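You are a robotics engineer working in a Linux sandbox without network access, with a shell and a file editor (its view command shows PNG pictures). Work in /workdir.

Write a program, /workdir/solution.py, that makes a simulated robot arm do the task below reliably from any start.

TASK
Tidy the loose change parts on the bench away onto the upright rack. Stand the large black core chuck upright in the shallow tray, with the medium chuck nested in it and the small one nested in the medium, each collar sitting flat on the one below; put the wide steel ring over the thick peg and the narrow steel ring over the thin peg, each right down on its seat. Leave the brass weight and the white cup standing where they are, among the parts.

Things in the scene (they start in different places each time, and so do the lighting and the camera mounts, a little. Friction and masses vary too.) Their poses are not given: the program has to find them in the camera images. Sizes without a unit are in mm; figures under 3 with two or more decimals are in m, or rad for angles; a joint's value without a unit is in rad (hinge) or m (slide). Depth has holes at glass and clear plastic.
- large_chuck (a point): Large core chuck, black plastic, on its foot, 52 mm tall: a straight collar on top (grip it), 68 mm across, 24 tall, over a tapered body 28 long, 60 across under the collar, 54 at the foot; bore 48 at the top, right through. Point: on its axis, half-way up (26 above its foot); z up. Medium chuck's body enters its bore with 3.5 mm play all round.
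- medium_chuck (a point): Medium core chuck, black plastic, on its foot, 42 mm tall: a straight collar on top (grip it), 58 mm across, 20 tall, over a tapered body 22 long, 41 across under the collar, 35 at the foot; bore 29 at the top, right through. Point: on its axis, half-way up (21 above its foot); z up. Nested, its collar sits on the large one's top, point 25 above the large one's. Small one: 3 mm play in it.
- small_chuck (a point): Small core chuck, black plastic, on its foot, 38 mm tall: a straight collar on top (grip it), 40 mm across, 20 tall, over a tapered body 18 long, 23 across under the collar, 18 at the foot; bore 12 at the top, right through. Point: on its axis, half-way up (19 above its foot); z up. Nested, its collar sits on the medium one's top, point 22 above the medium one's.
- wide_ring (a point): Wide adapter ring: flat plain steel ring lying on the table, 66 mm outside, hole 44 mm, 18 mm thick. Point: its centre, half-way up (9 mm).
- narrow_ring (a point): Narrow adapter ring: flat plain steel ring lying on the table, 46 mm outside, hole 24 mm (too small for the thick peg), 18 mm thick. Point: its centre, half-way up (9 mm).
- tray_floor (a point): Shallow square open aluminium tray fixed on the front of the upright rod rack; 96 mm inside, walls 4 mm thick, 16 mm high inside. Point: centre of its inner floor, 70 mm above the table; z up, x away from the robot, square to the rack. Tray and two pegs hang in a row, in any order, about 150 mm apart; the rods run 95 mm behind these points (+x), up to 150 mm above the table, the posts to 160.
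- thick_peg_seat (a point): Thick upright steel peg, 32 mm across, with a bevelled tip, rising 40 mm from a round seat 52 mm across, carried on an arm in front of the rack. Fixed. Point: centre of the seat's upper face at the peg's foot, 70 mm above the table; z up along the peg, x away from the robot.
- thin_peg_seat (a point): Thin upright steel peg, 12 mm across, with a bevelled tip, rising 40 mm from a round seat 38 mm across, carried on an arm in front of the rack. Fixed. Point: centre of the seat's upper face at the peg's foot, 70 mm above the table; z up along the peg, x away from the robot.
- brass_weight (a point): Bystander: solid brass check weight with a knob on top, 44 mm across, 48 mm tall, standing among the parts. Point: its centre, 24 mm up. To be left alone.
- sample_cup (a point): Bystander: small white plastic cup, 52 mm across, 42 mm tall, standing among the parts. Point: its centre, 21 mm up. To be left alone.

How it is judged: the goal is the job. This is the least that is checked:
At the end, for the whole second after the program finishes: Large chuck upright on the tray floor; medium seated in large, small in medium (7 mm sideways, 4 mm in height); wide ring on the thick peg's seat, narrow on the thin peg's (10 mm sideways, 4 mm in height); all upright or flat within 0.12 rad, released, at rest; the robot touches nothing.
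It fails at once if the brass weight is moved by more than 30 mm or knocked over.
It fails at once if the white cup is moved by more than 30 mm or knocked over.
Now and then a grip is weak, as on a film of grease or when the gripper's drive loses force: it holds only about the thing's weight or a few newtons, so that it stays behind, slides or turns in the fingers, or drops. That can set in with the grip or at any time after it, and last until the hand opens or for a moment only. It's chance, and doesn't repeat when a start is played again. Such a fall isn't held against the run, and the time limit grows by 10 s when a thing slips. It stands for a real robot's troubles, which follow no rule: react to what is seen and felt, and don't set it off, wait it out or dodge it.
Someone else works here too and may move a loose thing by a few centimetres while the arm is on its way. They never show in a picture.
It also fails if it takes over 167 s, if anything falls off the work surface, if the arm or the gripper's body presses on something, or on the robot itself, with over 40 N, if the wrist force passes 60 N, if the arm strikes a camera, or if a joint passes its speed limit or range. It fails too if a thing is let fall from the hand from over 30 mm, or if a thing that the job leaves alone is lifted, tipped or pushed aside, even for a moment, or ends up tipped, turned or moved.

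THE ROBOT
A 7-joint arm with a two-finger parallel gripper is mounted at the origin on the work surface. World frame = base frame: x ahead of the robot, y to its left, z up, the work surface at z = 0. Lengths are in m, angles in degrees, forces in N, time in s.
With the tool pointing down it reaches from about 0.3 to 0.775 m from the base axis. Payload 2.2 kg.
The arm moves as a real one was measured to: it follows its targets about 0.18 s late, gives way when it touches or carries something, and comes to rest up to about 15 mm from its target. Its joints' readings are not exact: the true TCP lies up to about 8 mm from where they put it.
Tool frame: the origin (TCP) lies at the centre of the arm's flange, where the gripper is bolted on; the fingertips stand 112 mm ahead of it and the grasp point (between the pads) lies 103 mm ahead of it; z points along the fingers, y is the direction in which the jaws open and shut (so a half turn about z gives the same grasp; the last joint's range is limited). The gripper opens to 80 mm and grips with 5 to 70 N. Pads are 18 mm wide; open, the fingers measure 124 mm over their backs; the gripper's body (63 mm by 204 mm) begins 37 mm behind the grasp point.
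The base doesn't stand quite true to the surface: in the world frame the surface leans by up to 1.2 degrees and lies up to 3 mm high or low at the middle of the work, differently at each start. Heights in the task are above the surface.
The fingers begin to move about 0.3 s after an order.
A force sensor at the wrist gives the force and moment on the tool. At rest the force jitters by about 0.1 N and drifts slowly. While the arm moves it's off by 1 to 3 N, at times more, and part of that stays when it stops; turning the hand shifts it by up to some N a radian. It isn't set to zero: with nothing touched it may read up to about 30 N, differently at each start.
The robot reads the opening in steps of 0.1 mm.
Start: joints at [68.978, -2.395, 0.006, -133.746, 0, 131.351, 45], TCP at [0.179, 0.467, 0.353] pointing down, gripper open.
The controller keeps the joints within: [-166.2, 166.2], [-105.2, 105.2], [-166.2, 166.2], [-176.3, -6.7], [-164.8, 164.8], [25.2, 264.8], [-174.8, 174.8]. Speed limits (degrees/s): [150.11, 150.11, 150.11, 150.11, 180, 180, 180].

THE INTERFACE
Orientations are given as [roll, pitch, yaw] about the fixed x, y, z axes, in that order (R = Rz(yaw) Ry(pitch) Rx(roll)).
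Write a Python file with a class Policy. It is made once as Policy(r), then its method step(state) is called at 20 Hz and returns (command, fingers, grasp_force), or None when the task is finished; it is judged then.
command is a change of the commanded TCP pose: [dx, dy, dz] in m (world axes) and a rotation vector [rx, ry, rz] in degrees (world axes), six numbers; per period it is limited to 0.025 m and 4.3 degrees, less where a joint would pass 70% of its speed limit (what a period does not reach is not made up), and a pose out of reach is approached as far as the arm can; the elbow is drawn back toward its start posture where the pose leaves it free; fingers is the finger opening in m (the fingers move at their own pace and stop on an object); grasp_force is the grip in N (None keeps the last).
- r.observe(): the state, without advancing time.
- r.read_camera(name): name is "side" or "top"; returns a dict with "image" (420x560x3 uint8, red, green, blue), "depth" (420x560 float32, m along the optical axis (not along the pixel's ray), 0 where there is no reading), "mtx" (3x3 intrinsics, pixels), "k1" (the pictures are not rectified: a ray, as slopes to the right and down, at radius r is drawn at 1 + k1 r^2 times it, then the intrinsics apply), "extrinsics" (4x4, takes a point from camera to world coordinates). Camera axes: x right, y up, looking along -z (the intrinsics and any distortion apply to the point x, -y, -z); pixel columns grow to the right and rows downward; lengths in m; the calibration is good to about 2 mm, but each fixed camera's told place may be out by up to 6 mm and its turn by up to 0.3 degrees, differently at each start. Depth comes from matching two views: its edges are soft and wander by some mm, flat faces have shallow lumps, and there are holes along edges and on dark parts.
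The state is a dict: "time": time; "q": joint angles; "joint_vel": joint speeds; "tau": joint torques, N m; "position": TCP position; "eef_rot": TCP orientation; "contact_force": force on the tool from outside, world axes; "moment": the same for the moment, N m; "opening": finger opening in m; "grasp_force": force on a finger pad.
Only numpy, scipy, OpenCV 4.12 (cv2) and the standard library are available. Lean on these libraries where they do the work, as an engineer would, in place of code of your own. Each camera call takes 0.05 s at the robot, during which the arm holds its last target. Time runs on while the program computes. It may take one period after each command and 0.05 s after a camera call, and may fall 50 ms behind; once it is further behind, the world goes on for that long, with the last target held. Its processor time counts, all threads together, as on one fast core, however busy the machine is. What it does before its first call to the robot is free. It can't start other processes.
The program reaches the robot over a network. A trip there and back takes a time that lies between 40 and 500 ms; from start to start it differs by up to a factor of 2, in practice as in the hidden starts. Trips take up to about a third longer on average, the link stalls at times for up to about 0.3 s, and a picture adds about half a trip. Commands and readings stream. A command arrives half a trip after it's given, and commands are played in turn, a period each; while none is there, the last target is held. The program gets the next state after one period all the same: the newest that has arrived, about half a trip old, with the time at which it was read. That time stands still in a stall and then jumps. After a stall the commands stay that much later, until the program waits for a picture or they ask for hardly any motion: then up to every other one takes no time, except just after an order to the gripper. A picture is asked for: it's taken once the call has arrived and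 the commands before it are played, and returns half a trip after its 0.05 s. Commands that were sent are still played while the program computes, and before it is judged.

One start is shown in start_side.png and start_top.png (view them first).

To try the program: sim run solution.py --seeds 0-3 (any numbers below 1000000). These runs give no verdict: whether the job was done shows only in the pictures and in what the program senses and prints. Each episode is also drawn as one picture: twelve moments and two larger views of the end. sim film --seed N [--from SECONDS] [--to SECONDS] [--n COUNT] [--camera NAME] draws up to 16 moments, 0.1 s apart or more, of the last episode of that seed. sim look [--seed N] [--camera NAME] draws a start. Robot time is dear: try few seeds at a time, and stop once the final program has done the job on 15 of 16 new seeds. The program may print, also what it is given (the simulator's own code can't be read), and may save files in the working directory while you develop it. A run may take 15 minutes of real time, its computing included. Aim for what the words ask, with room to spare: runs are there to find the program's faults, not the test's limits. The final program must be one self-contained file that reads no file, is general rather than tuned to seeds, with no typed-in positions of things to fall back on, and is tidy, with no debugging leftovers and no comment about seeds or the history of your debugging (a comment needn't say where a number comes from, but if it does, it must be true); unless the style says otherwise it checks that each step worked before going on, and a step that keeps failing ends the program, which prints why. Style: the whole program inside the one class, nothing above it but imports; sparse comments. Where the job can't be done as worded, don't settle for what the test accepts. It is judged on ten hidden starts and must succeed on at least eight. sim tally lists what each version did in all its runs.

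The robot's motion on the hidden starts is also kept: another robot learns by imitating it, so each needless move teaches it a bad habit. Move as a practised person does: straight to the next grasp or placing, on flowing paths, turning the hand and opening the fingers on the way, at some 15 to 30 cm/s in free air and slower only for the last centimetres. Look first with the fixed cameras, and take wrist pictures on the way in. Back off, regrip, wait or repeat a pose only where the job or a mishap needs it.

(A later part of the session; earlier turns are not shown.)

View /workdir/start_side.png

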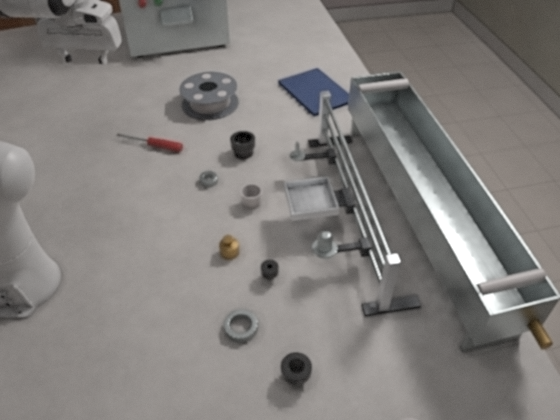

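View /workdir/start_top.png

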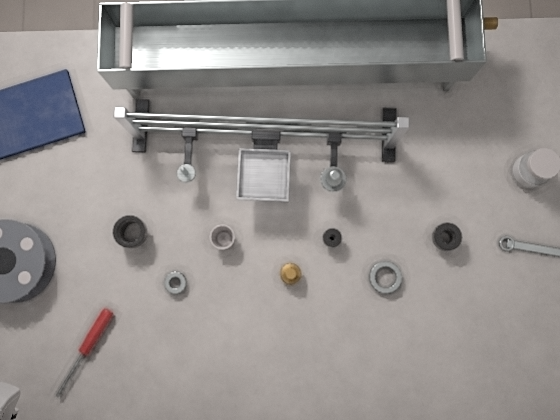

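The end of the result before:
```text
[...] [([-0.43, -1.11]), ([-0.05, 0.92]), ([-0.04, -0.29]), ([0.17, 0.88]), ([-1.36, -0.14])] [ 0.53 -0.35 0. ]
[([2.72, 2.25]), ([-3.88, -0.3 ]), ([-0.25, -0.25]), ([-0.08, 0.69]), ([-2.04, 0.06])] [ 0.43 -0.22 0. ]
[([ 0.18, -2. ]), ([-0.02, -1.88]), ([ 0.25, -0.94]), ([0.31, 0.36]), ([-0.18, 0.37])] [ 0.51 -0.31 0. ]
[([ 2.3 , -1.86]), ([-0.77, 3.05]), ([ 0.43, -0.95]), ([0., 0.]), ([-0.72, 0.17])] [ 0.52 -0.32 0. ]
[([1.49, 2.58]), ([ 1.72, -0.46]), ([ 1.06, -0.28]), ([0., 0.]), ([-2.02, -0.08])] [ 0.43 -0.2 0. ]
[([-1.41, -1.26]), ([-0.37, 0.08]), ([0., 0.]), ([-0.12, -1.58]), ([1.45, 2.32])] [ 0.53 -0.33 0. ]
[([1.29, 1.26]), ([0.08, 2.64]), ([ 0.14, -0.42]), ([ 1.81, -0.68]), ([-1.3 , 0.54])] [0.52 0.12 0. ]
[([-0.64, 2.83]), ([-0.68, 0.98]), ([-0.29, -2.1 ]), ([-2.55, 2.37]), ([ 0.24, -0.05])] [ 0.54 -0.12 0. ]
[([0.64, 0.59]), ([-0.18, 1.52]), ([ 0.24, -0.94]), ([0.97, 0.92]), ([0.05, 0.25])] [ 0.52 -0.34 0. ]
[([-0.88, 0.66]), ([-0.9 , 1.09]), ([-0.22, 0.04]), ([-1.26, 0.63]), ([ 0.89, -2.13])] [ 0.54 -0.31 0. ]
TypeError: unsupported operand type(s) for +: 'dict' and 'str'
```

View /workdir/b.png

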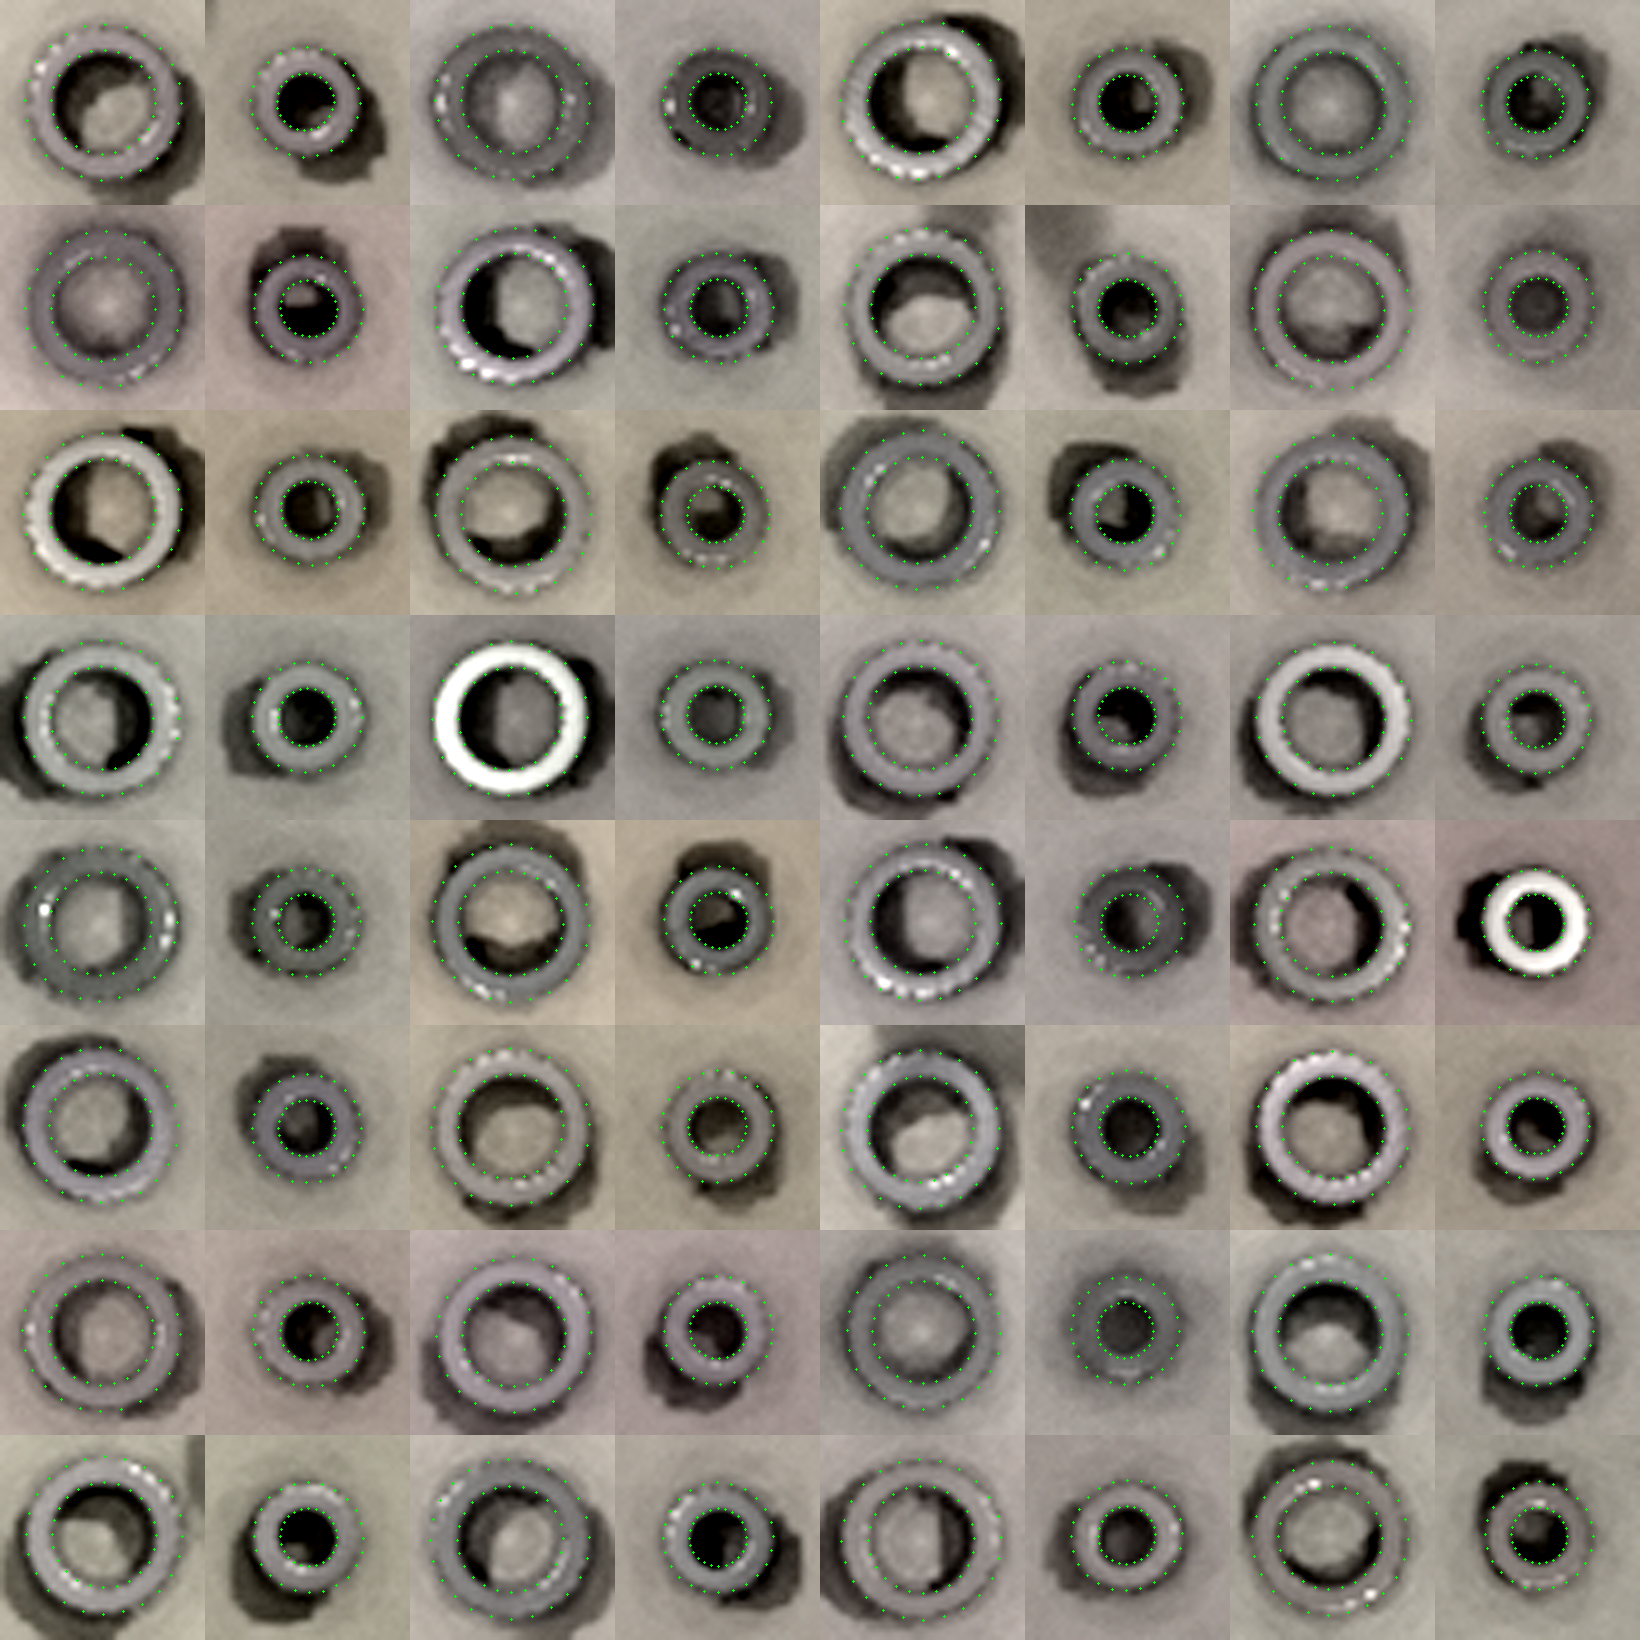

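```bash
cd /workdir; cat > tail.py <<'E'

import pickle, time, os
Base = Policy
class Policy(Base):
    def __init__(s, r):
        np.set_printoptions(precision=1, suppress=True, linewidth=200)
        s.L, s.P, s.N = [], [], []
        class W:
            def observe(_): return r.observe()
            def read_camera(_, n):
                c = r.read_camera(n); s.P.append((n, c, r.observe())); return c
        super().__init__(W())
    def note(s, *a):
        t = '%.1f ' % s.state['time'] + ' '.join('%.3f' % x if isinstance(x, (float, np.floating)) else str(x) for x in a)
        s.N.append((s.state, a)); print(t)
    def learn(s, rows, e, sig):
        s.note('learn', (e - rows @ s.calib) * 1e3); super().learn(rows, e, sig)
    def step(s, st):
        try: out = super().step(st)
        except Exception:
            import traceback; traceback.print_exc(); out = None
        if out is not None:
            s.L.append((st, s.ref_pos.copy(), s.pos.copy(), s.sent_pos.copy(), s.fingers, s.held, s.trim.copy(), (s.ref_rot*s.rot.inv()).as_rotvec()))
        else:
            k = '%d' % abs(s.P[0][1]['extrinsics'][0, 3] * 1e6); print('key', k)
            pickle.dump((s.L, s.N, s.frames, s.parts, s.fixtures, len(s.P)), open('runs/%s.pkl' % k, 'wb'))
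            for i in range(0, len(s.P), 30): pickle.dump(s.P[i:i + 30], open('runs/%s.p%d' % (k, i // 30), 'wb'))
        return out
E
mkdir -p runs; cat > go.sh <<'E'
cat solution.py tail.py > dev.py; sim run dev.py --seeds $1
E
bash go.sh 0
```

```text
seed 0: ran (52.05 s, 0.61 s of it while the program computed)
  peaks (forces smoothed over 0.04 s; joint_speed as a share of its limit): {'wrist_N': 6.5, 'joint_speed': 0.4}
  printed:
    2.5 track wide_ring 0.994 [0. 0. 0.]
    4.0 learn [0.2 0.8 5.8]
    4.5 descend wide_ring [0.5 0.3 0. ]
    6.6 down wide_ring None [1.4 1.8 1.8]
    7.0 learn [ 0.4 -0.7  0.2]
    7.3 gripped wide_ring 0.064 39.983 [ 2.2 -0.3  0.9]
    8.7 over wide_ring [0.7 0.2 0.1]
    11.3 touch wide_ring [-1.3 -0.2  4.8] [-0.4 -0.4  0.9]
    11.7 learn [-2.  -0.1 -0. ]
    11.7 left wide_ring [-0.3 -0.2  0. ] [0.7 0.2 0.1] [ 15.1  39.3  -1.9 -97.6   2.6 137.   56.9]
    13.2 track narrow_ring 0.998 [-0.4  0.1  0. ]
    13.8 descend narrow_ring [ 0.5 -0.1  0. ]
    16.2 down narrow_ring None [-5.   1.8  1. ]
    16.6 learn [ 1.2  0.5 -0.3]
    17.1 gripped narrow_ring 0.045 39.666 [-1.8  0.4  1.4]
    18.3 over narrow_ring [ 0.7 -0.2  0.1]
    20.8 touch narrow_ring [-1.2  0.   5.1] [-2.1  0.5  0.8]
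    21.2 learn [1.1 0.3 0.2]
    21.2 left narrow_ring [-1.5  0.5  0. ] [ 0.6 -0.2  0.1] [-12.6  38.5  -0.8 -99.5   1.6 137.8  31.4]
    23.1 track large_chuck 0.983 [0. 0. 0.]
    24.0 descend large_chuck [0.5 0.2 0. ]
    26.5 down large_chuck None [-2.3 -1.8  1.6]
    27.2 learn [-0.1  0.2  0.1]
    27.3 gripped large_chuck 0.067 39.546 [-2.2 -1.7 -1.8]
    29.1 over large_chuck [0.7 0.  0.1]
    30.9 touch large_chuck [-2.8 -0.2  6.2] [-4.1  0.3  1.5]
    31.5 learn [-1.7 -0.   0.1]
    31.5 left large_chuck [-1.1  0.   0. ] [ 0.6 -0.   0.1] [   1.    33.1   -1.3 -104.4    1.5  137.5   44.5]
    32.6 track medium_chuck 0.993 [0. 0. 0.]
    33.3 descend medium_chuck [0.5 0.1 0. ]
    34.3 down medium_chuck None [-2.4 -0.6  0.9]
    34.8 learn [ 1.7 -0.2  0.1]
    35.0 gripped medium_chuck 0.057 39.561 [-1.4 -0.4 -1.8]
    36.5 over medium_chuck [0.7 0.  0.1]
    38.5 touch medium_chuck [-0.7  0.2  4.7] [1.2 0.7 0.7]
    39.0 learn [-0.5 -0.1  0.1]
    39.0 left medium_chuck [1.4 0.3 0. ] [ 0.7 -0.   0.1] [   0.6   30.9   -0.7 -103.9    0.6  134.8   44.9]
    40.5 track small_chuck 0.991 [0. 0. 0.]
    41.1 descend small_chuck [ 0.5 -0.3  0. ]
    42.8 down small_chuck None [-4.2  4.1  1.4]
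    43.6 gripped small_chuck 0.039 39.989 [ 1.3 -0.3 -0.1]
    45.6 over small_chuck [0.7 0.  0.2]
    47.7 touch small_chuck [-1.5 -0.1  4.7] [ 3.3 -0.5 -0.2]
    48.1 learn [-1.8  0.1  0. ]
    48.1 left small_chuck [ 3.2 -0.5  0. ] [ 0.7 -0.   0.2] [  -2.6   29.9    2.5 -102.    -0.8  132.    45.5]
    50.6 learn [-0.1 -0.2 -0.8]
    50.6 final wide_ring [0.8 2.3 0. ] [0.5 2.1 0. ] 0.246
    50.6 final narrow_ring [0.7 4.9 0. ] [-0.8  5.4  0. ] 0.245
    50.6 final large_chuck [2.5 3.8 0. ] [1.4 3.9 0. ] 0.353
    50.6 final medium_chuck [-2.7  2.4  0. ] [-1.3  2.7  0. ] 0.405
    50.6 final small_chuck [ 0.2 -0.5  0. ] [ 3.4 -1.   0. ] 0.259
    key 417773
seed 0 drawn, picture: /workdir/pics/film_35_0.png
1 run
```

View /workdir/pics/film_35_0.png

```bash
cd /workdir; cat > show.py <<'E'
import pickle,sys,numpy as np
np.set_printoptions(precision=1,suppress=True,linewidth=220,sign=' ',floatmode='fixed')
L,N,*_=pickle.load(open('runs/%s.pkl'%sys.argv[1],'rb'));a,b=float(sys.argv[2]),float(sys.argv[3]);k=int(sys.argv[4])
f0=L[0][0]['contact_force'];m0=L[0][0]['moment']
for st,ref,pos,sent,fi,held,trim,re in L[::k]:
    if a<=st['time']<=b: print('%.2f'%st['time'],ref*1e3,'err',(pos-ref)*1e3,'lead',(sent-st['position'])*1e3,'trim',trim*1e3,'rot',np.degrees(re),'F',st['contact_force']-f0,'%.1f %.0f'%(st['opening']*1e3,st['grasp_force']))
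E
python3 show.py 417773 13.3 21.3 2; python3 show.py 417773 45 48.3 2
```

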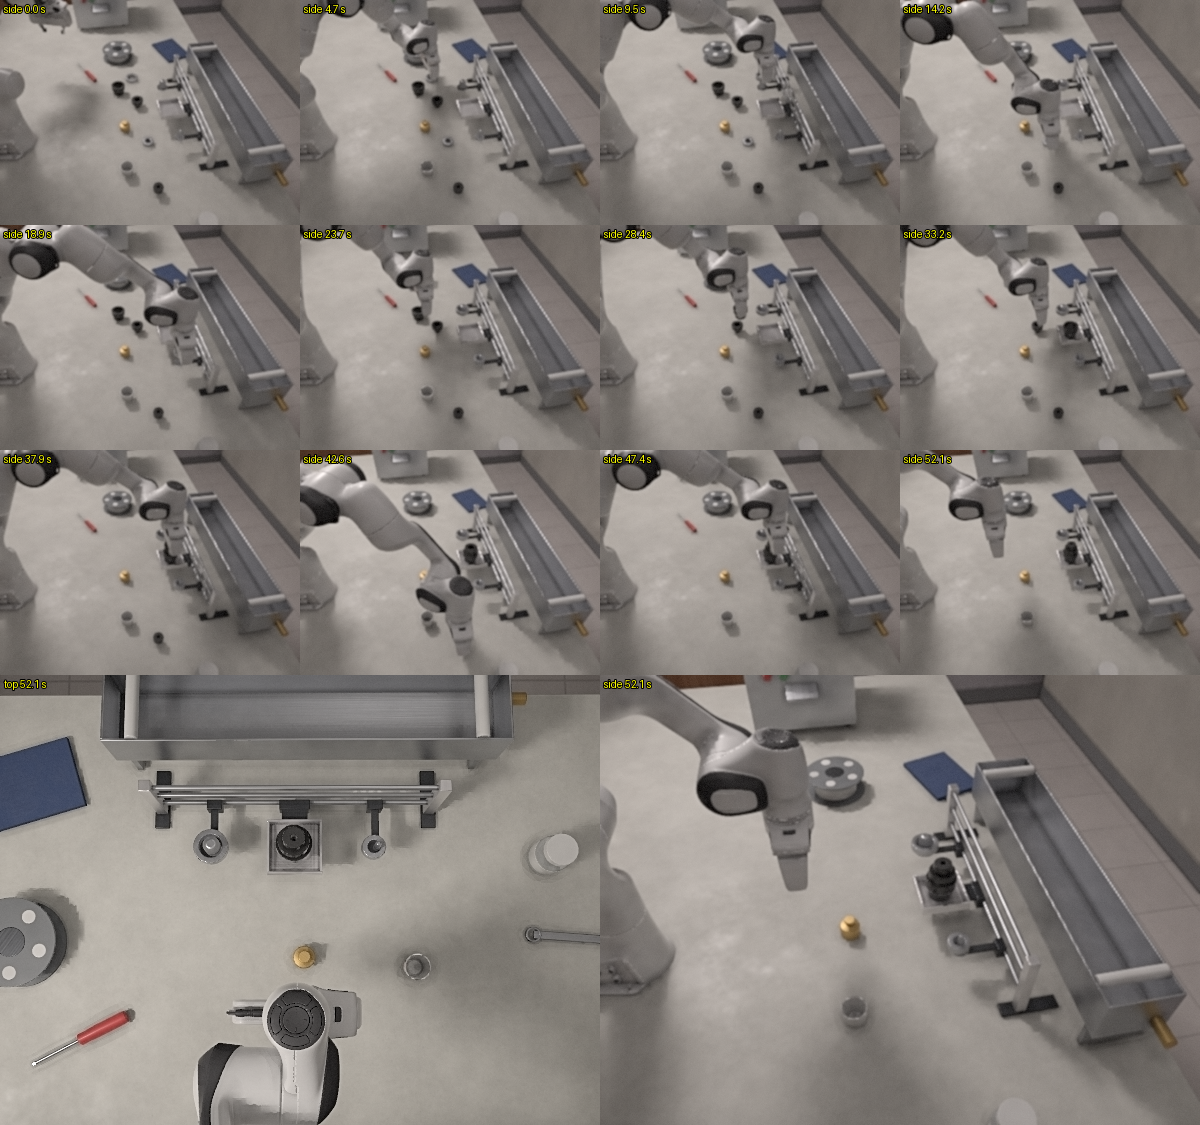

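```text
13.34 [547.9 -83.7  82.4] err [ 31.9  36.5  17.4] lead [-29.6 -37.9 -21.9] trim [ 7.4  1.2 -1.8] rot [ 0.8 -1.3  0.5] F [ 2.4 -4.1 -0.5] 76.0 0
13.45 [542.0 -96.4  68.5] err [ 33.2  42.4  27.7] lead [-30.4 -43.5 -32.4] trim [ 7.4  1.2 -1.8] rot [ 0.8 -1.0  0.3] F [ 3.0 -1.6  1.1] 76.0 0
13.55 [ 538.7 -103.5   55.4] err [ 30.1  39.5  34.9] lead [-26.8 -40.3 -39.2] trim [ 7.4  1.2 -1.8] rot [ 0.6 -0.7  0.2] F [ 3.1 -1.6  0.2] 76.0 0
13.66 [ 537.4 -106.2   45.1] err [ 21.5  25.8  35.7] lead [-17.8 -26.3 -39.6] trim [ 7.4  1.2 -1.8] rot [ 0.5 -0.5  0.2] F [ 2.5 -3.0  0.4] 76.0 0
13.76 [ 537.2 -106.6   39.2] err [ 13.1  11.3  30.2] lead [ -9.6 -11.8 -34.0] trim [ 7.4  1.2 -1.8] rot [ 0.5 -0.5  0.3] F [ 2.4 -3.8  0.0] 76.0 0
13.85 [ 537.2 -106.7   39.0] err [  7.3   2.1  19.2] lead [ -4.3  -2.7 -23.0] trim [ 7.4  1.2 -1.8] rot [ 0.5 -0.7  0.3] F [ 1.9 -3.6  0.4] 76.0 0
13.95 [ 537.2 -106.7   39.0] err [ 4.1 -2.3  8.3] lead [ -1.6   2.1 -12.1] trim [ 7.2  1.4 -1.8] rot [ 0.6 -0.9  0.3] F [ 1.7 -3.6 -0.2] 76.0 0
14.05 [ 537.2 -106.7   39.0] err [ 3.2 -2.1  0.7] lead [-1.1  2.3 -4.5] trim [ 6.7  1.8 -1.8] rot [ 0.7 -0.8  0.2] F [ 2.5 -2.7 -0.7] 76.0 0
14.15 [ 537.2 -106.7   39.0] err [ 3.7 -0.2 -2.4] lead [-3.1  0.8  1.3] trim [ 6.2  1.9 -1.8] rot [ 0.6 -0.6 -0.0] F [ 2.6 -2.4 -0.6] 76.0 0
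14.24 [ 537.2 -106.7   39.0] err [ 4.5  1.4 -2.6] lead [-4.7 -1.2  2.5] trim [ 5.7  1.8 -1.8] rot [ 0.6 -0.5 -0.1] F [ 2.7 -2.9  0.2] 76.0 0
14.35 [ 537.2 -106.7   39.0] err [ 5.1  2.4 -2.5] lead [-5.7 -2.5  2.7] trim [ 5.3  1.4 -1.8] rot [ 0.5 -0.4 -0.2] F [ 2.7 -2.8 -0.2] 76.0 0
14.46 [ 537.2 -106.7   39.0] err [ 5.1  2.3 -2.5] lead [-6.3 -2.7  2.9] trim [ 4.8  1.0 -1.8] rot [ 0.5 -0.3 -0.2] F [ 2.8 -3.0 -0.1] 76.0 0
14.55 [ 537.2 -106.7   39.0] err [ 5.0  1.6 -2.5] lead [-6.7 -2.3  2.9] trim [ 4.3  0.7 -1.8] rot [ 0.5 -0.3 -0.1] F [ 2.6 -3.0 -0.2] 76.0 0
14.65 [ 537.2 -106.7   39.0] err [ 4.8  0.8 -2.4] lead [-7.0 -1.7  2.9] trim [ 3.8  0.5 -1.8] rot [ 0.5 -0.3 -0.0] F [ 2.7 -3.1 -0.3] 76.0 0
14.74 [ 537.2 -106.7   39.0] err [ 4.7  0.3 -2.5] lead [-7.4 -1.3  2.9] trim [ 3.3  0.5 -1.8] rot [ 0.5 -0.3  0.1] F [ 2.7 -3.0 -0.4] 76.0 0
14.84 [ 537.2 -106.7   39.0] err [ 4.7 -0.0 -2.5] lead [-7.8 -0.9  3.0] trim [ 2.9  0.5 -1.8] rot [ 0.4 -0.3  0.1] F [ 2.7 -3.0 -0.3] 76.0 0
14.96 [ 537.2 -106.7   39.0] err [ 4.5 -0.2 -2.6] lead [-8.0 -0.4  3.1] trim [ 2.4  0.5 -1.8] rot [ 0.4 -0.3  0.2] F [ 2.8 -2.9 -0.1] 76.0 0
15.04 [ 537.2 -106.7   39.0] err [ 4.2 -0.2 -2.8] lead [-8.2 -0.2  3.3] trim [ 1.9  0.5 -1.8] rot [ 0.3 -0.3  0.2] F [ 2.7 -3.0 -0.2] 76.0 0
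15.15 [ 537.2 -106.7   39.0] err [ 3.8 -0.0 -3.1] lead [-8.3 -0.3  3.6] trim [ 1.4  0.5 -1.8] rot [ 0.3 -0.3  0.2] F [ 2.4 -2.9 -0.1] 76.0 0
15.26 [ 537.2 -106.7   39.0] err [ 3.4  0.2 -3.4] lead [-8.4 -0.7  3.9] trim [ 0.9  0.5 -1.8] rot [ 0.2 -0.3  0.2] F [ 2.6 -3.1 -0.0] 76.0 0
15.35 [ 537.2 -106.7   39.0] err [ 3.1  0.4 -3.5] lead [-8.5 -0.9  4.0] trim [ 0.5  0.4 -1.8] rot [ 0.2 -0.3  0.2] F [ 2.8 -3.2 -0.1] 76.0 0
15.45 [ 537.2 -106.7   34.5] err [ 2.7  0.5  1.0] lead [-7.6 -1.1 -2.2] trim [ 0.0  0.3 -1.8] rot [ 0.1 -0.2  0.3] F [ 2.8 -2.9 -0.1] 76.0 0
15.56 [ 537.2 -106.7   27.5] err [ 2.2  0.3  8.1] lead [ -6.6  -0.7 -10.9] trim [-0.3  0.3 -1.8] rot [ 0.1 -0.2  0.3] F [ 2.7 -3.4 -0.1] 76.0 0
15.66 [ 537.2 -106.7   21.8] err [  1.6   0.2  13.4] lead [ -5.9  -0.4 -16.8] trim [-0.6  0.3 -1.8] rot [ 0.1 -0.2  0.3] F [ 3.5 -3.1 -0.3] 76.0 0
15.76 [ 537.2 -106.7   17.7] err [  0.4   0.5  16.2] lead [ -4.6  -0.6 -19.7] trim [-0.8  0.2 -1.8] rot [ 0.1 -0.1  0.4] F [ 3.4 -2.8  0.2] 76.0 0
15.84 [ 537.2 -106.7   14.7] err [-0.5  0.9 16.3] lead [ -3.5  -1.1 -19.8] trim [-0.7  0.1 -1.8] rot [ 0.1 -0.1  0.4] F [ 2.7 -2.8  0.3] 76.0 0
15.95 [ 537.2 -106.7   12.6] err [-1.8  1.4 12.7] lead [ -2.1  -1.7 -16.2] trim [-0.5 -0.0 -1.8] rot [ 0.0 -0.2  0.4] F [ 2.9 -2.6 -0.1] 76.0 0
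16.05 [ 537.2 -106.7   12.0] err [-3.5  1.7  7.7] lead [  0.7  -2.8 -11.8] trim [-0.0 -0.3 -2.1] rot [-0.0 -0.3  0.4] F [ 2.7 -3.2 -0.2] 76.0 0
16.16 [ 537.2 -106.7   12.0] err [-4.7  1.9  3.2] lead [ 6.3 -4.1 -8.3] trim [ 0.2 -0.4 -2.3] rot [-0.0 -0.4  0.4] F [ 2.7 -2.9 -0.4] 76.0 0
16.25 [ 537.2 -106.7   12.0] err [-5.0  1.8  1.0] lead [ 7.7 -4.4 -5.2] trim [ 0.2 -0.4 -2.3] rot [ 0.0 -0.3  0.4] F [ 2.8 -3.1  0.1] 76.0 0
16.35 [ 537.2 -106.7   12.0] err [-5.1  1.6 -0.1] lead [ 7.6 -4.1 -2.1] trim [ 0.2 -0.4 -2.3] rot [ 0.1 -0.3  0.4] F [ 2.2 -3.0  0.1] 76.0 0
16.40 [ 537.2 -106.7   12.0] err [-2.9  1.4  1.2] lead [ 8.6 -4.6 -3.2] trim [ 0.2 -0.4 -2.3] rot [ 0.1 -0.0  0.4] F [ 2.2 -3.1 -0.1] 76.0 0
16.75 [ 537.2 -106.7   12.0] err [-2.7  1.3  1.3] lead [ 7.1 -4.1 -5.9] trim [ 0.2 -0.4 -2.3] rot [ 0.1 -0.0  0.4] F [ 2.6 -2.6 -0.2] 68.3 0
16.84 [ 537.2 -106.7   12.0] err [-2.6  1.2  1.4] lead [ 7.3 -4.1 -6.4] trim [ 0.2 -0.4 -2.3] rot [ 0.1 -0.0  0.4] F [ 2.8 -2.6 -0.3] 59.5 0
16.95 [ 537.2 -106.7   12.0] err [-2.2  0.8  1.4] lead [ 7.1 -3.6 -6.5] trim [ 0.2 -0.4 -2.3] rot [ 0.1  0.0  0.4] F [ 2.8 -3.6 -0.2] 48.7 0
17.06 [ 537.2 -106.7   13.5] err [-1.8  0.4 -0.1] lead [ 6.0 -3.1 -3.3] trim [ 0.2 -0.4 -2.3] rot [ 0.2  0.1  0.3] F [ 2.3 -2.9  1.1] 44.6 40
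17.16 [ 537.2 -106.7   21.0] err [-1.7  0.4 -7.7] lead [ 5.2 -3.0  5.9] trim [ 0.2 -0.4 -2.3] rot [ 0.2  0.1  0.3] F [ 2.1 -2.9  1.2] 44.6 40
17.25 [ 538.2 -107.0   34.4] err [ -2.6   0.8 -21.1] lead [ 5.7 -3.8 19.7] trim [ 0.2 -0.4 -2.3] rot [ 0.1  0.1  0.3] F [ 2.1 -3.0  0.5] 44.6 40
17.35 [ 542.5 -108.6   53.4] err [ -6.7   2.4 -39.9] lead [ 9.7 -5.8 38.7] trim [ 0.2 -0.4 -2.3] rot [ 0.1  0.1  0.3] F [ 2.7 -3.0 -1.9] 44.6 40
17.45 [ 552.3 -112.2   76.6] err [-15.8   5.9 -61.6] lead [18.7 -9.5 60.4] trim [ 0.2 -0.4 -2.3] rot [ 0.1  0.1  0.2] F [ 2.1 -3.3 -3.3] 44.6 40
17.55 [ 567.2 -117.6   99.6] err [-28.2  10.8 -77.1] lead [ 31.2 -14.5  75.9] trim [ 0.2 -0.4 -2.3] rot [ 0.2  0.1  0.1] F [ 2.1 -2.2 -4.1] 44.6 40
17.64 [ 585.5 -124.3  119.8] err [-41.4  16.2 -83.1] lead [ 44.5 -19.7  81.9] trim [ 0.2 -0.4 -2.3] rot [ 0.1  0.2 -0.0] F [ 2.7 -2.1 -3.9] 44.6 40
17.75 [ 605.6 -131.6  136.0] err [-50.9  20.6 -74.6] lead [ 54.3 -23.8  73.5] trim [ 0.2 -0.4 -2.3] rot [ 0.1  0.4 -0.0] F [ 1.9 -2.6 -2.7] 44.6 40
17.85 [ 624.4 -138.5  146.3] err [-56.0  23.2 -58.2] lead [ 59.7 -26.2  57.2] trim [ 0.2 -0.4 -2.3] rot [-0.0  0.6  0.0] F [ 2.8 -2.0 -2.1] 44.6 40
17.95 [ 641.0 -144.5  150.1] err [-56.6  23.6 -36.5] lead [ 60.5 -26.5  35.6] trim [ 0.2 -0.4 -2.3] rot [-0.0  0.8  0.1] F [ 2.2 -1.4 -0.1] 44.6 40
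18.06 [ 652.6 -148.8  145.5] err [-50.3  21.1  -9.3] lead [ 54.5 -23.7   8.5] trim [ 0.2 -0.4 -2.3] rot [-0.0  1.0  0.2] F [ 2.4 -2.7 -1.0] 44.6 40
18.16 [ 655.9 -150.0  137.4] err [-38.5  16.0  13.9] lead [ 44.5 -18.8 -16.6] trim [ 0.2 -0.4 -2.3] rot [-0.0  1.1  0.3] F [ 2.5 -3.1 -1.0] 44.6 40
18.25 [ 656.1 -150.0  134.0] err [-25.8  10.8  23.5] lead [ 32.5 -13.7 -26.6] trim [ 0.2 -0.4 -2.3] rot [ 0.0  1.1  0.5] F [ 2.6 -3.6 -0.4] 44.6 40
18.35 [ 656.1 -150.0  134.0] err [-14.7   6.3  20.1] lead [ 18.6  -8.7 -23.6] trim [ 0.2 -0.4 -2.3] rot [ 0.1  1.0  0.5] F [ 3.7 -3.2  0.1] 44.6 40
18.38 [ 656.1 -150.0  134.0] err [-12.7   5.5  17.8] lead [ 13.6  -7.2 -21.7] trim [ 0.2 -0.4 -2.3] rot [ 0.0  0.9  0.6] F [ 3.9 -2.8  0.3] 44.6 40
18.55 [ 656.1 -150.0  134.0] err [-5.6  2.8 -2.0] lead [ 7.4 -5.2 -0.5] trim [ 0.2 -0.4 -2.3] rot [-0.0 -0.0  0.5] F [ 2.5 -2.7 -2.4] 44.6 40
18.66 [ 656.1 -150.0  134.0] err [-4.3  2.4 -8.1] lead [ 6.2 -5.1  6.8] trim [ 0.5 -0.6 -2.3] rot [-0.1 -0.3  0.5] F [ 3.2 -2.7 -2.8] 44.6 40
18.74 [ 656.1 -150.0  134.0] err [-4.5  2.4 -9.0] lead [ 6.9 -5.5  8.1] trim [ 0.9 -1.0 -2.3] rot [-0.1 -0.4  0.5] F [ 2.2 -2.8 -1.9] 44.6 40
18.86 [ 656.1 -150.0  134.0] err [-3.6  2.2 -8.1] lead [ 6.8 -5.7  7.3] trim [ 1.4 -1.4 -2.3] rot [-0.0 -0.3  0.5] F [ 2.7 -2.7 -2.0] 44.6 40
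18.95 [ 656.1 -150.0  134.0] err [-2.5  1.9 -7.0] lead [ 6.4 -5.9  6.2] trim [ 1.9 -1.7 -2.3] rot [-0.0 -0.1  0.5] F [ 3.1 -2.9 -2.1] 44.6 40
19.05 [ 656.1 -150.0  134.0] err [-1.4  1.6 -5.9] lead [ 5.8 -5.9  5.2] trim [ 2.1 -2.0 -2.3] rot [ 0.0  0.0  0.5] F [ 3.1 -3.2 -1.8] 44.6 40
19.15 [ 656.1 -150.0  130.2] err [-0.7  1.3 -1.3] lead [ 5.3 -5.8  1.0] trim [ 2.3 -2.2 -2.3] rot [ 0.1  0.1  0.5] F [ 2.9 -3.0 -1.8] 44.6 40
19.25 [ 656.1 -150.0  125.8] err [-0.3  0.9  3.7] lead [ 2.7 -4.9 -6.3] trim [ 2.3 -2.4 -2.3] rot [ 0.1  0.2  0.5] F [ 2.7 -2.6 -1.8] 44.6 40
19.36 [ 656.1 -150.0  121.2] err [-0.1  0.4  8.6] lead [  0.9  -3.8 -12.0] trim [ 2.3 -2.5 -2.3] rot [ 0.1  0.2  0.5] F [ 2.5 -3.0 -2.2] 44.6 40
19.46 [ 656.1 -150.0  116.7] err [-0.3  0.2 12.9] lead [  0.5  -2.9 -16.7] trim [ 2.4 -2.5 -2.3] rot [ 0.1  0.2  0.5] F [ 2.6 -2.8 -1.7] 44.6 40
19.56 [ 656.1 -150.0  112.2] err [-0.8  0.1 15.7] lead [  0.8  -2.2 -19.6] trim [ 2.5 -2.5 -2.3] rot [ 0.1  0.0  0.5] F [ 3.3 -2.8 -1.3] 44.6 40
19.64 [ 656.1 -150.0  107.7] err [-1.8  0.2 16.9] lead [  1.6  -2.0 -21.1] trim [ 2.7 -2.4 -2.3] rot [ 0.0 -0.2  0.5] F [ 2.7 -2.4 -1.3] 44.6 40
19.75 [ 656.1 -150.0  103.2] err [-3.6  0.5 15.6] lead [  3.0  -2.1 -20.1] trim [ 3.2 -2.5 -2.3] rot [-0.1 -0.7  0.5] F [ 2.4 -2.9 -1.8] 44.6 40
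19.85 [ 656.1 -150.0   98.7] err [-3.8 -0.2 15.6] lead [  3.7  -1.4 -20.1] trim [ 3.7 -2.4 -2.3] rot [-0.0 -0.8  0.6] F [ 3.0 -4.2 -1.8] 44.6 40
19.95 [ 656.1 -150.0   94.2] err [-4.0 -0.5 15.5] lead [  4.3  -1.0 -20.0] trim [ 4.2 -2.3 -2.3] rot [-0.0 -0.8  0.6] F [ 2.7 -3.7 -1.4] 44.6 40
20.06 [ 656.1 -150.0   89.7] err [-3.4 -0.2 14.5] lead [  4.5  -1.3 -19.0] trim [ 4.6 -2.3 -2.3] rot [ 0.0 -0.6  0.6] F [ 3.1 -3.1 -2.0] 44.6 40
20.15 [ 656.1 -150.0   86.2] err [-3.0  0.1 13.4] lead [  4.7  -1.6 -17.8] trim [ 5.1 -2.2 -2.3] rot [ 0.0 -0.5  0.5] F [ 3.2 -3.6 -1.4] 44.6 40
20.25 [ 656.1 -150.0   83.7] err [-2.8  0.2 11.0] lead [  5.1  -1.8 -15.5] trim [ 5.6 -2.2 -2.3] rot [ 0.1 -0.4  0.5] F [ 3.0 -3.5 -1.9] 44.6 40
20.35 [ 656.1 -150.0   81.2] err [-2.8  0.3  9.0] lead [  5.6  -1.9 -13.4] trim [ 6.0 -2.3 -2.3] rot [ 0.1 -0.4  0.5] F [ 2.9 -3.8 -1.7] 44.6 40
20.44 [ 656.1 -150.0   78.7] err [-2.9  0.2  7.6] lead [  6.2  -1.9 -12.0] trim [ 6.5 -2.3 -2.3] rot [ 0.1 -0.3  0.5] F [ 3.5 -3.5 -1.6] 44.6 40
20.56 [ 656.1 -150.0   76.4] err [-2.5  0.3  7.8] lead [  6.4  -2.2 -12.2] trim [ 6.9 -2.3 -2.3] rot [ 0.1 -0.2  0.5] F [ 2.1 -3.4  2.1] 44.6 40
20.66 [ 656.1 -150.0   75.4] err [-2.4  0.4  8.9] lead [  6.6  -2.6 -13.2] trim [ 7.3 -2.4 -2.3] rot [ 0.1 -0.2  0.5] F [ 2.3 -3.2  1.9] 44.6 40
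20.73 [ 656.1 -150.0   75.4] err [-2.3  0.4  8.8] lead [  6.9  -2.8 -13.6] trim [ 7.7 -2.4 -2.8] rot [ 0.1 -0.2  0.5] F [ 2.0 -3.0  2.9] 44.6 40
20.86 [ 654.0 -149.5   84.1] err [ 0.1  0.0 -0.0] lead [ 5.7 -3.1 -3.4] trim [ 7.7 -2.4 -2.8] rot [ 0.1 -0.1  0.5] F [ 1.7 -3.1  4.6] 44.6 40
20.95 [ 654.0 -149.5   84.1] err [ 0.3  0.0 -0.0] lead [ 5.8 -3.3 -2.9] trim [ 7.7 -2.4 -2.8] rot [ 0.2 -0.1  0.5] F [ 1.4 -2.9  4.7] 44.6 40
21.29 [ 654.0 -149.5   84.1] err [ 0.6  0.0  0.4] lead [ 4.9 -3.2 -4.4] trim [ 7.7 -2.4 -2.8] rot [ 0.1 -0.0  0.5] F [ 2.7 -3.1  0.2] 45.5 5
45.00 [633.3 -66.3 188.5] err [-20.1 -88.0 -38.4] lead [ 26.4  86.6  37.4] trim [ 3.3 -2.8 -4.5] rot [-0.5  0.2 -0.4] F [ 3.2 -3.1 -0.1] 39.4 40
45.10 [642.0 -43.6 194.5] err [-23.4 -85.5 -34.7] lead [ 29.6  84.2  33.3] trim [ 3.3 -2.8 -4.5] rot [-0.5  0.1 -0.4] F [ 2.2 -3.6 -0.3] 39.4 40
45.19 [649.3 -24.6 197.6] err [-25.2 -81.4 -29.0] lead [ 31.3  80.3  27.5] trim [ 3.3 -2.8 -4.5] rot [-0.5  0.1 -0.4] F [ 2.4 -3.6 -0.4] 39.4 40
45.29 [655.1  -9.6 197.1] err [-23.4 -71.4 -19.1] lead [ 29.6  70.5  17.5] trim [ 3.3 -2.8 -4.5] rot [-0.5  0.1 -0.4] F [ 1.9 -1.8 -0.4] 39.4 40
45.35 [658.8  -0.0 192.2] err [-22.2 -66.8  -9.3] lead [ 28.7  66.0   7.7] trim [ 3.3 -2.8 -4.5] rot [-0.4  0.3 -0.4] F [ 3.2 -3.2 -0.0] 39.4 40
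45.49 [ 659.6    2.2  185.9] err [-13.6 -37.4   7.1] lead [ 22.4  36.6 -10.7] trim [ 3.3 -2.8 -4.5] rot [-0.4  0.6 -0.4] F [ 2.5 -3.3 -0.1] 39.4 40
45.56 [ 659.7    2.3  185.0] err [-10.4 -25.0  11.4] lead [ 15.6  24.6 -16.5] trim [ 3.3 -2.8 -4.5] rot [-0.4  0.7 -0.3] F [ 2.3 -3.1  0.4] 39.4 40
45.70 [ 659.7    2.3  185.0] err [-5.0 -5.8 12.1] lead [  8.3   5.6 -18.1] trim [ 3.3 -2.8 -4.5] rot [-0.5  0.8 -0.2] F [ 2.6 -1.8  1.0] 39.4 40
45.79 [ 659.7    2.3  185.0] err [-3.0  0.0  6.9] lead [  5.6  -0.3 -13.2] trim [ 3.7 -2.6 -4.5] rot [-0.5  0.5 -0.1] F [ 2.9 -2.3  0.3] 39.4 40
45.89 [ 659.7    2.3  185.0] err [-3.1  1.3 -0.3] lead [ 8.4 -2.5 -5.1] trim [ 4.2 -2.7 -4.5] rot [-0.5 -0.0 -0.1] F [ 3.0 -3.1 -1.0] 39.4 40
45.99 [ 659.7    2.3  185.0] err [-4.1  0.5 -5.2] lead [10.0 -2.0  1.6] trim [ 4.7 -2.9 -4.5] rot [-0.4 -0.5  0.0] F [ 2.7 -2.9 -1.4] 39.4 40
46.10 [ 659.7    2.3  185.0] err [-4.5 -0.4 -6.6] lead [11.0 -1.0  3.7] trim [ 5.2 -2.8 -4.5] rot [-0.4 -0.6  0.1] F [ 2.5 -2.9 -0.4] 39.4 40
46.20 [ 659.7    2.3  185.0] err [-3.8 -1.1 -5.9] lead [11.1 -0.2  3.2] trim [ 5.6 -2.7 -4.5] rot [-0.4 -0.5  0.1] F [ 2.7 -3.1 -0.6] 39.4 40
46.29 [ 659.7    2.3  185.0] err [-2.3 -1.7 -4.3] lead [ 10.5   0.5   1.6] trim [ 6.1 -2.5 -4.5] rot [-0.4 -0.3  0.2] F [ 3.0 -3.0 -0.8] 39.4 40
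46.39 [ 659.7    2.3  185.0] err [-0.7 -1.9 -2.4] lead [ 9.4  1.0 -0.1] trim [ 6.3 -2.2 -4.5] rot [-0.3 -0.0  0.2] F [ 2.5 -2.9 -0.4] 39.4 40
46.50 [ 659.7    2.3  181.3] err [ 0.4 -1.9  2.6] lead [ 5.9  1.3 -7.0] trim [ 6.2 -1.9 -4.5] rot [-0.3  0.1  0.2] F [ 2.5 -2.9 -0.8] 39.4 40
46.59 [ 659.7    2.3  176.8] err [ 1.0 -1.7  7.6] lead [  3.9   1.5 -13.2] trim [ 6.1 -1.6 -4.5] rot [-0.3  0.2  0.2] F [ 3.0 -3.0 -0.2] 39.4 40
46.70 [ 659.7    2.3  172.2] err [ 1.4 -1.3 12.1] lead [  2.8   1.5 -18.2] trim [ 5.9 -1.3 -4.5] rot [-0.3  0.2  0.1] F [ 2.9 -2.8 -0.2] 39.4 40
46.79 [ 659.7    2.3  167.8] err [ 1.1 -1.1 15.6] lead [  2.4   1.5 -21.8] trim [ 5.7 -1.1 -4.5] rot [-0.3  0.1  0.1] F [ 3.0 -2.8  0.3] 39.4 40
46.89 [ 659.7    2.3  163.2] err [ 0.4 -0.8 16.6] lead [  2.6   1.4 -23.2] trim [ 5.6 -1.0 -4.5] rot [-0.2 -0.2  0.1] F [ 2.8 -2.5  0.2] 39.4 40
46.99 [ 659.7    2.3  158.8] err [-0.7 -0.6 16.0] lead [  3.1   1.3 -22.8] trim [ 5.7 -0.8 -4.5] rot [-0.2 -0.6  0.0] F [ 2.8 -2.7 -0.6] 39.4 40
47.09 [ 659.7    2.3  156.2] err [-1.0 -0.4 13.1] lead [  3.1   1.1 -20.0] trim [ 5.8 -0.7 -4.5] rot [-0.2 -0.8  0.0] F [ 2.6 -2.4  0.3] 39.4 40
47.19 [ 659.7    2.3  153.8] err [-0.4 -0.3 10.6] lead [  2.7   1.0 -17.5] trim [ 5.9 -0.7 -4.5] rot [-0.2 -0.8  0.0] F [ 2.7 -2.6 -0.6] 39.4 40
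47.29 [ 659.7    2.3  151.2] err [ 0.8 -0.2  8.3] lead [  1.8   0.9 -15.2] trim [ 5.9 -0.6 -4.5] rot [-0.1 -0.5 -0.0] F [ 2.7 -3.0 -0.4] 39.4 40
47.39 [ 659.7    2.3  148.8] err [ 1.7 -0.2  6.4] lead [  0.9   0.7 -13.3] trim [ 5.6 -0.6 -4.5] rot [-0.1 -0.4 -0.0] F [ 2.9 -2.7 -0.4] 39.4 40
47.50 [ 659.7    2.3  146.9] err [ 2.8 -0.4  7.9] lead [ -0.1   1.0 -14.7] trim [ 5.2 -0.5 -4.5] rot [-0.1 -0.1 -0.0] F [ 1.6 -3.2  3.1] 39.4 40
47.60 [ 659.7    2.3  146.9] err [ 3.1 -0.5  7.8] lead [ -0.9   1.1 -14.8] trim [ 4.7 -0.4 -5.0] rot [-0.0 -0.0 -0.0] F [ 1.8 -3.1  3.0] 39.4 40
47.70 [ 662.9    1.8  154.7] err [ 0.0  0.0  0.0] lead [ 3.1  0.1 -6.4] trim [ 4.5 -0.4 -5.2] rot [ 0.0  0.0 -0.0] F [ 0.9 -3.2  4.8] 39.4 40
47.80 [ 662.9    1.8  154.7] err [ 0.0  0.0 -0.0] lead [ 4.0 -0.6 -5.5] trim [ 4.5 -0.4 -5.2] rot [ 0.0  0.0 -0.0] F [ 0.7 -3.2  5.4] 39.4 40
47.90 [ 662.9    1.8  154.7] err [-0.1  0.0 -0.2] lead [ 4.7 -0.9 -4.8] trim [ 4.5 -0.4 -5.2] rot [ 0.1  0.0 -0.0] F [ 0.8 -3.3  5.7] 39.4 40
48.24 [ 662.9    1.8  156.2] err [-0.2 -0.1 -2.1] lead [ 5.8 -0.7 -2.1] trim [ 4.5 -0.4 -5.2] rot [ 0.1 -0.0 -0.0] F [ 2.7 -3.1  0.0] 44.3 0
```

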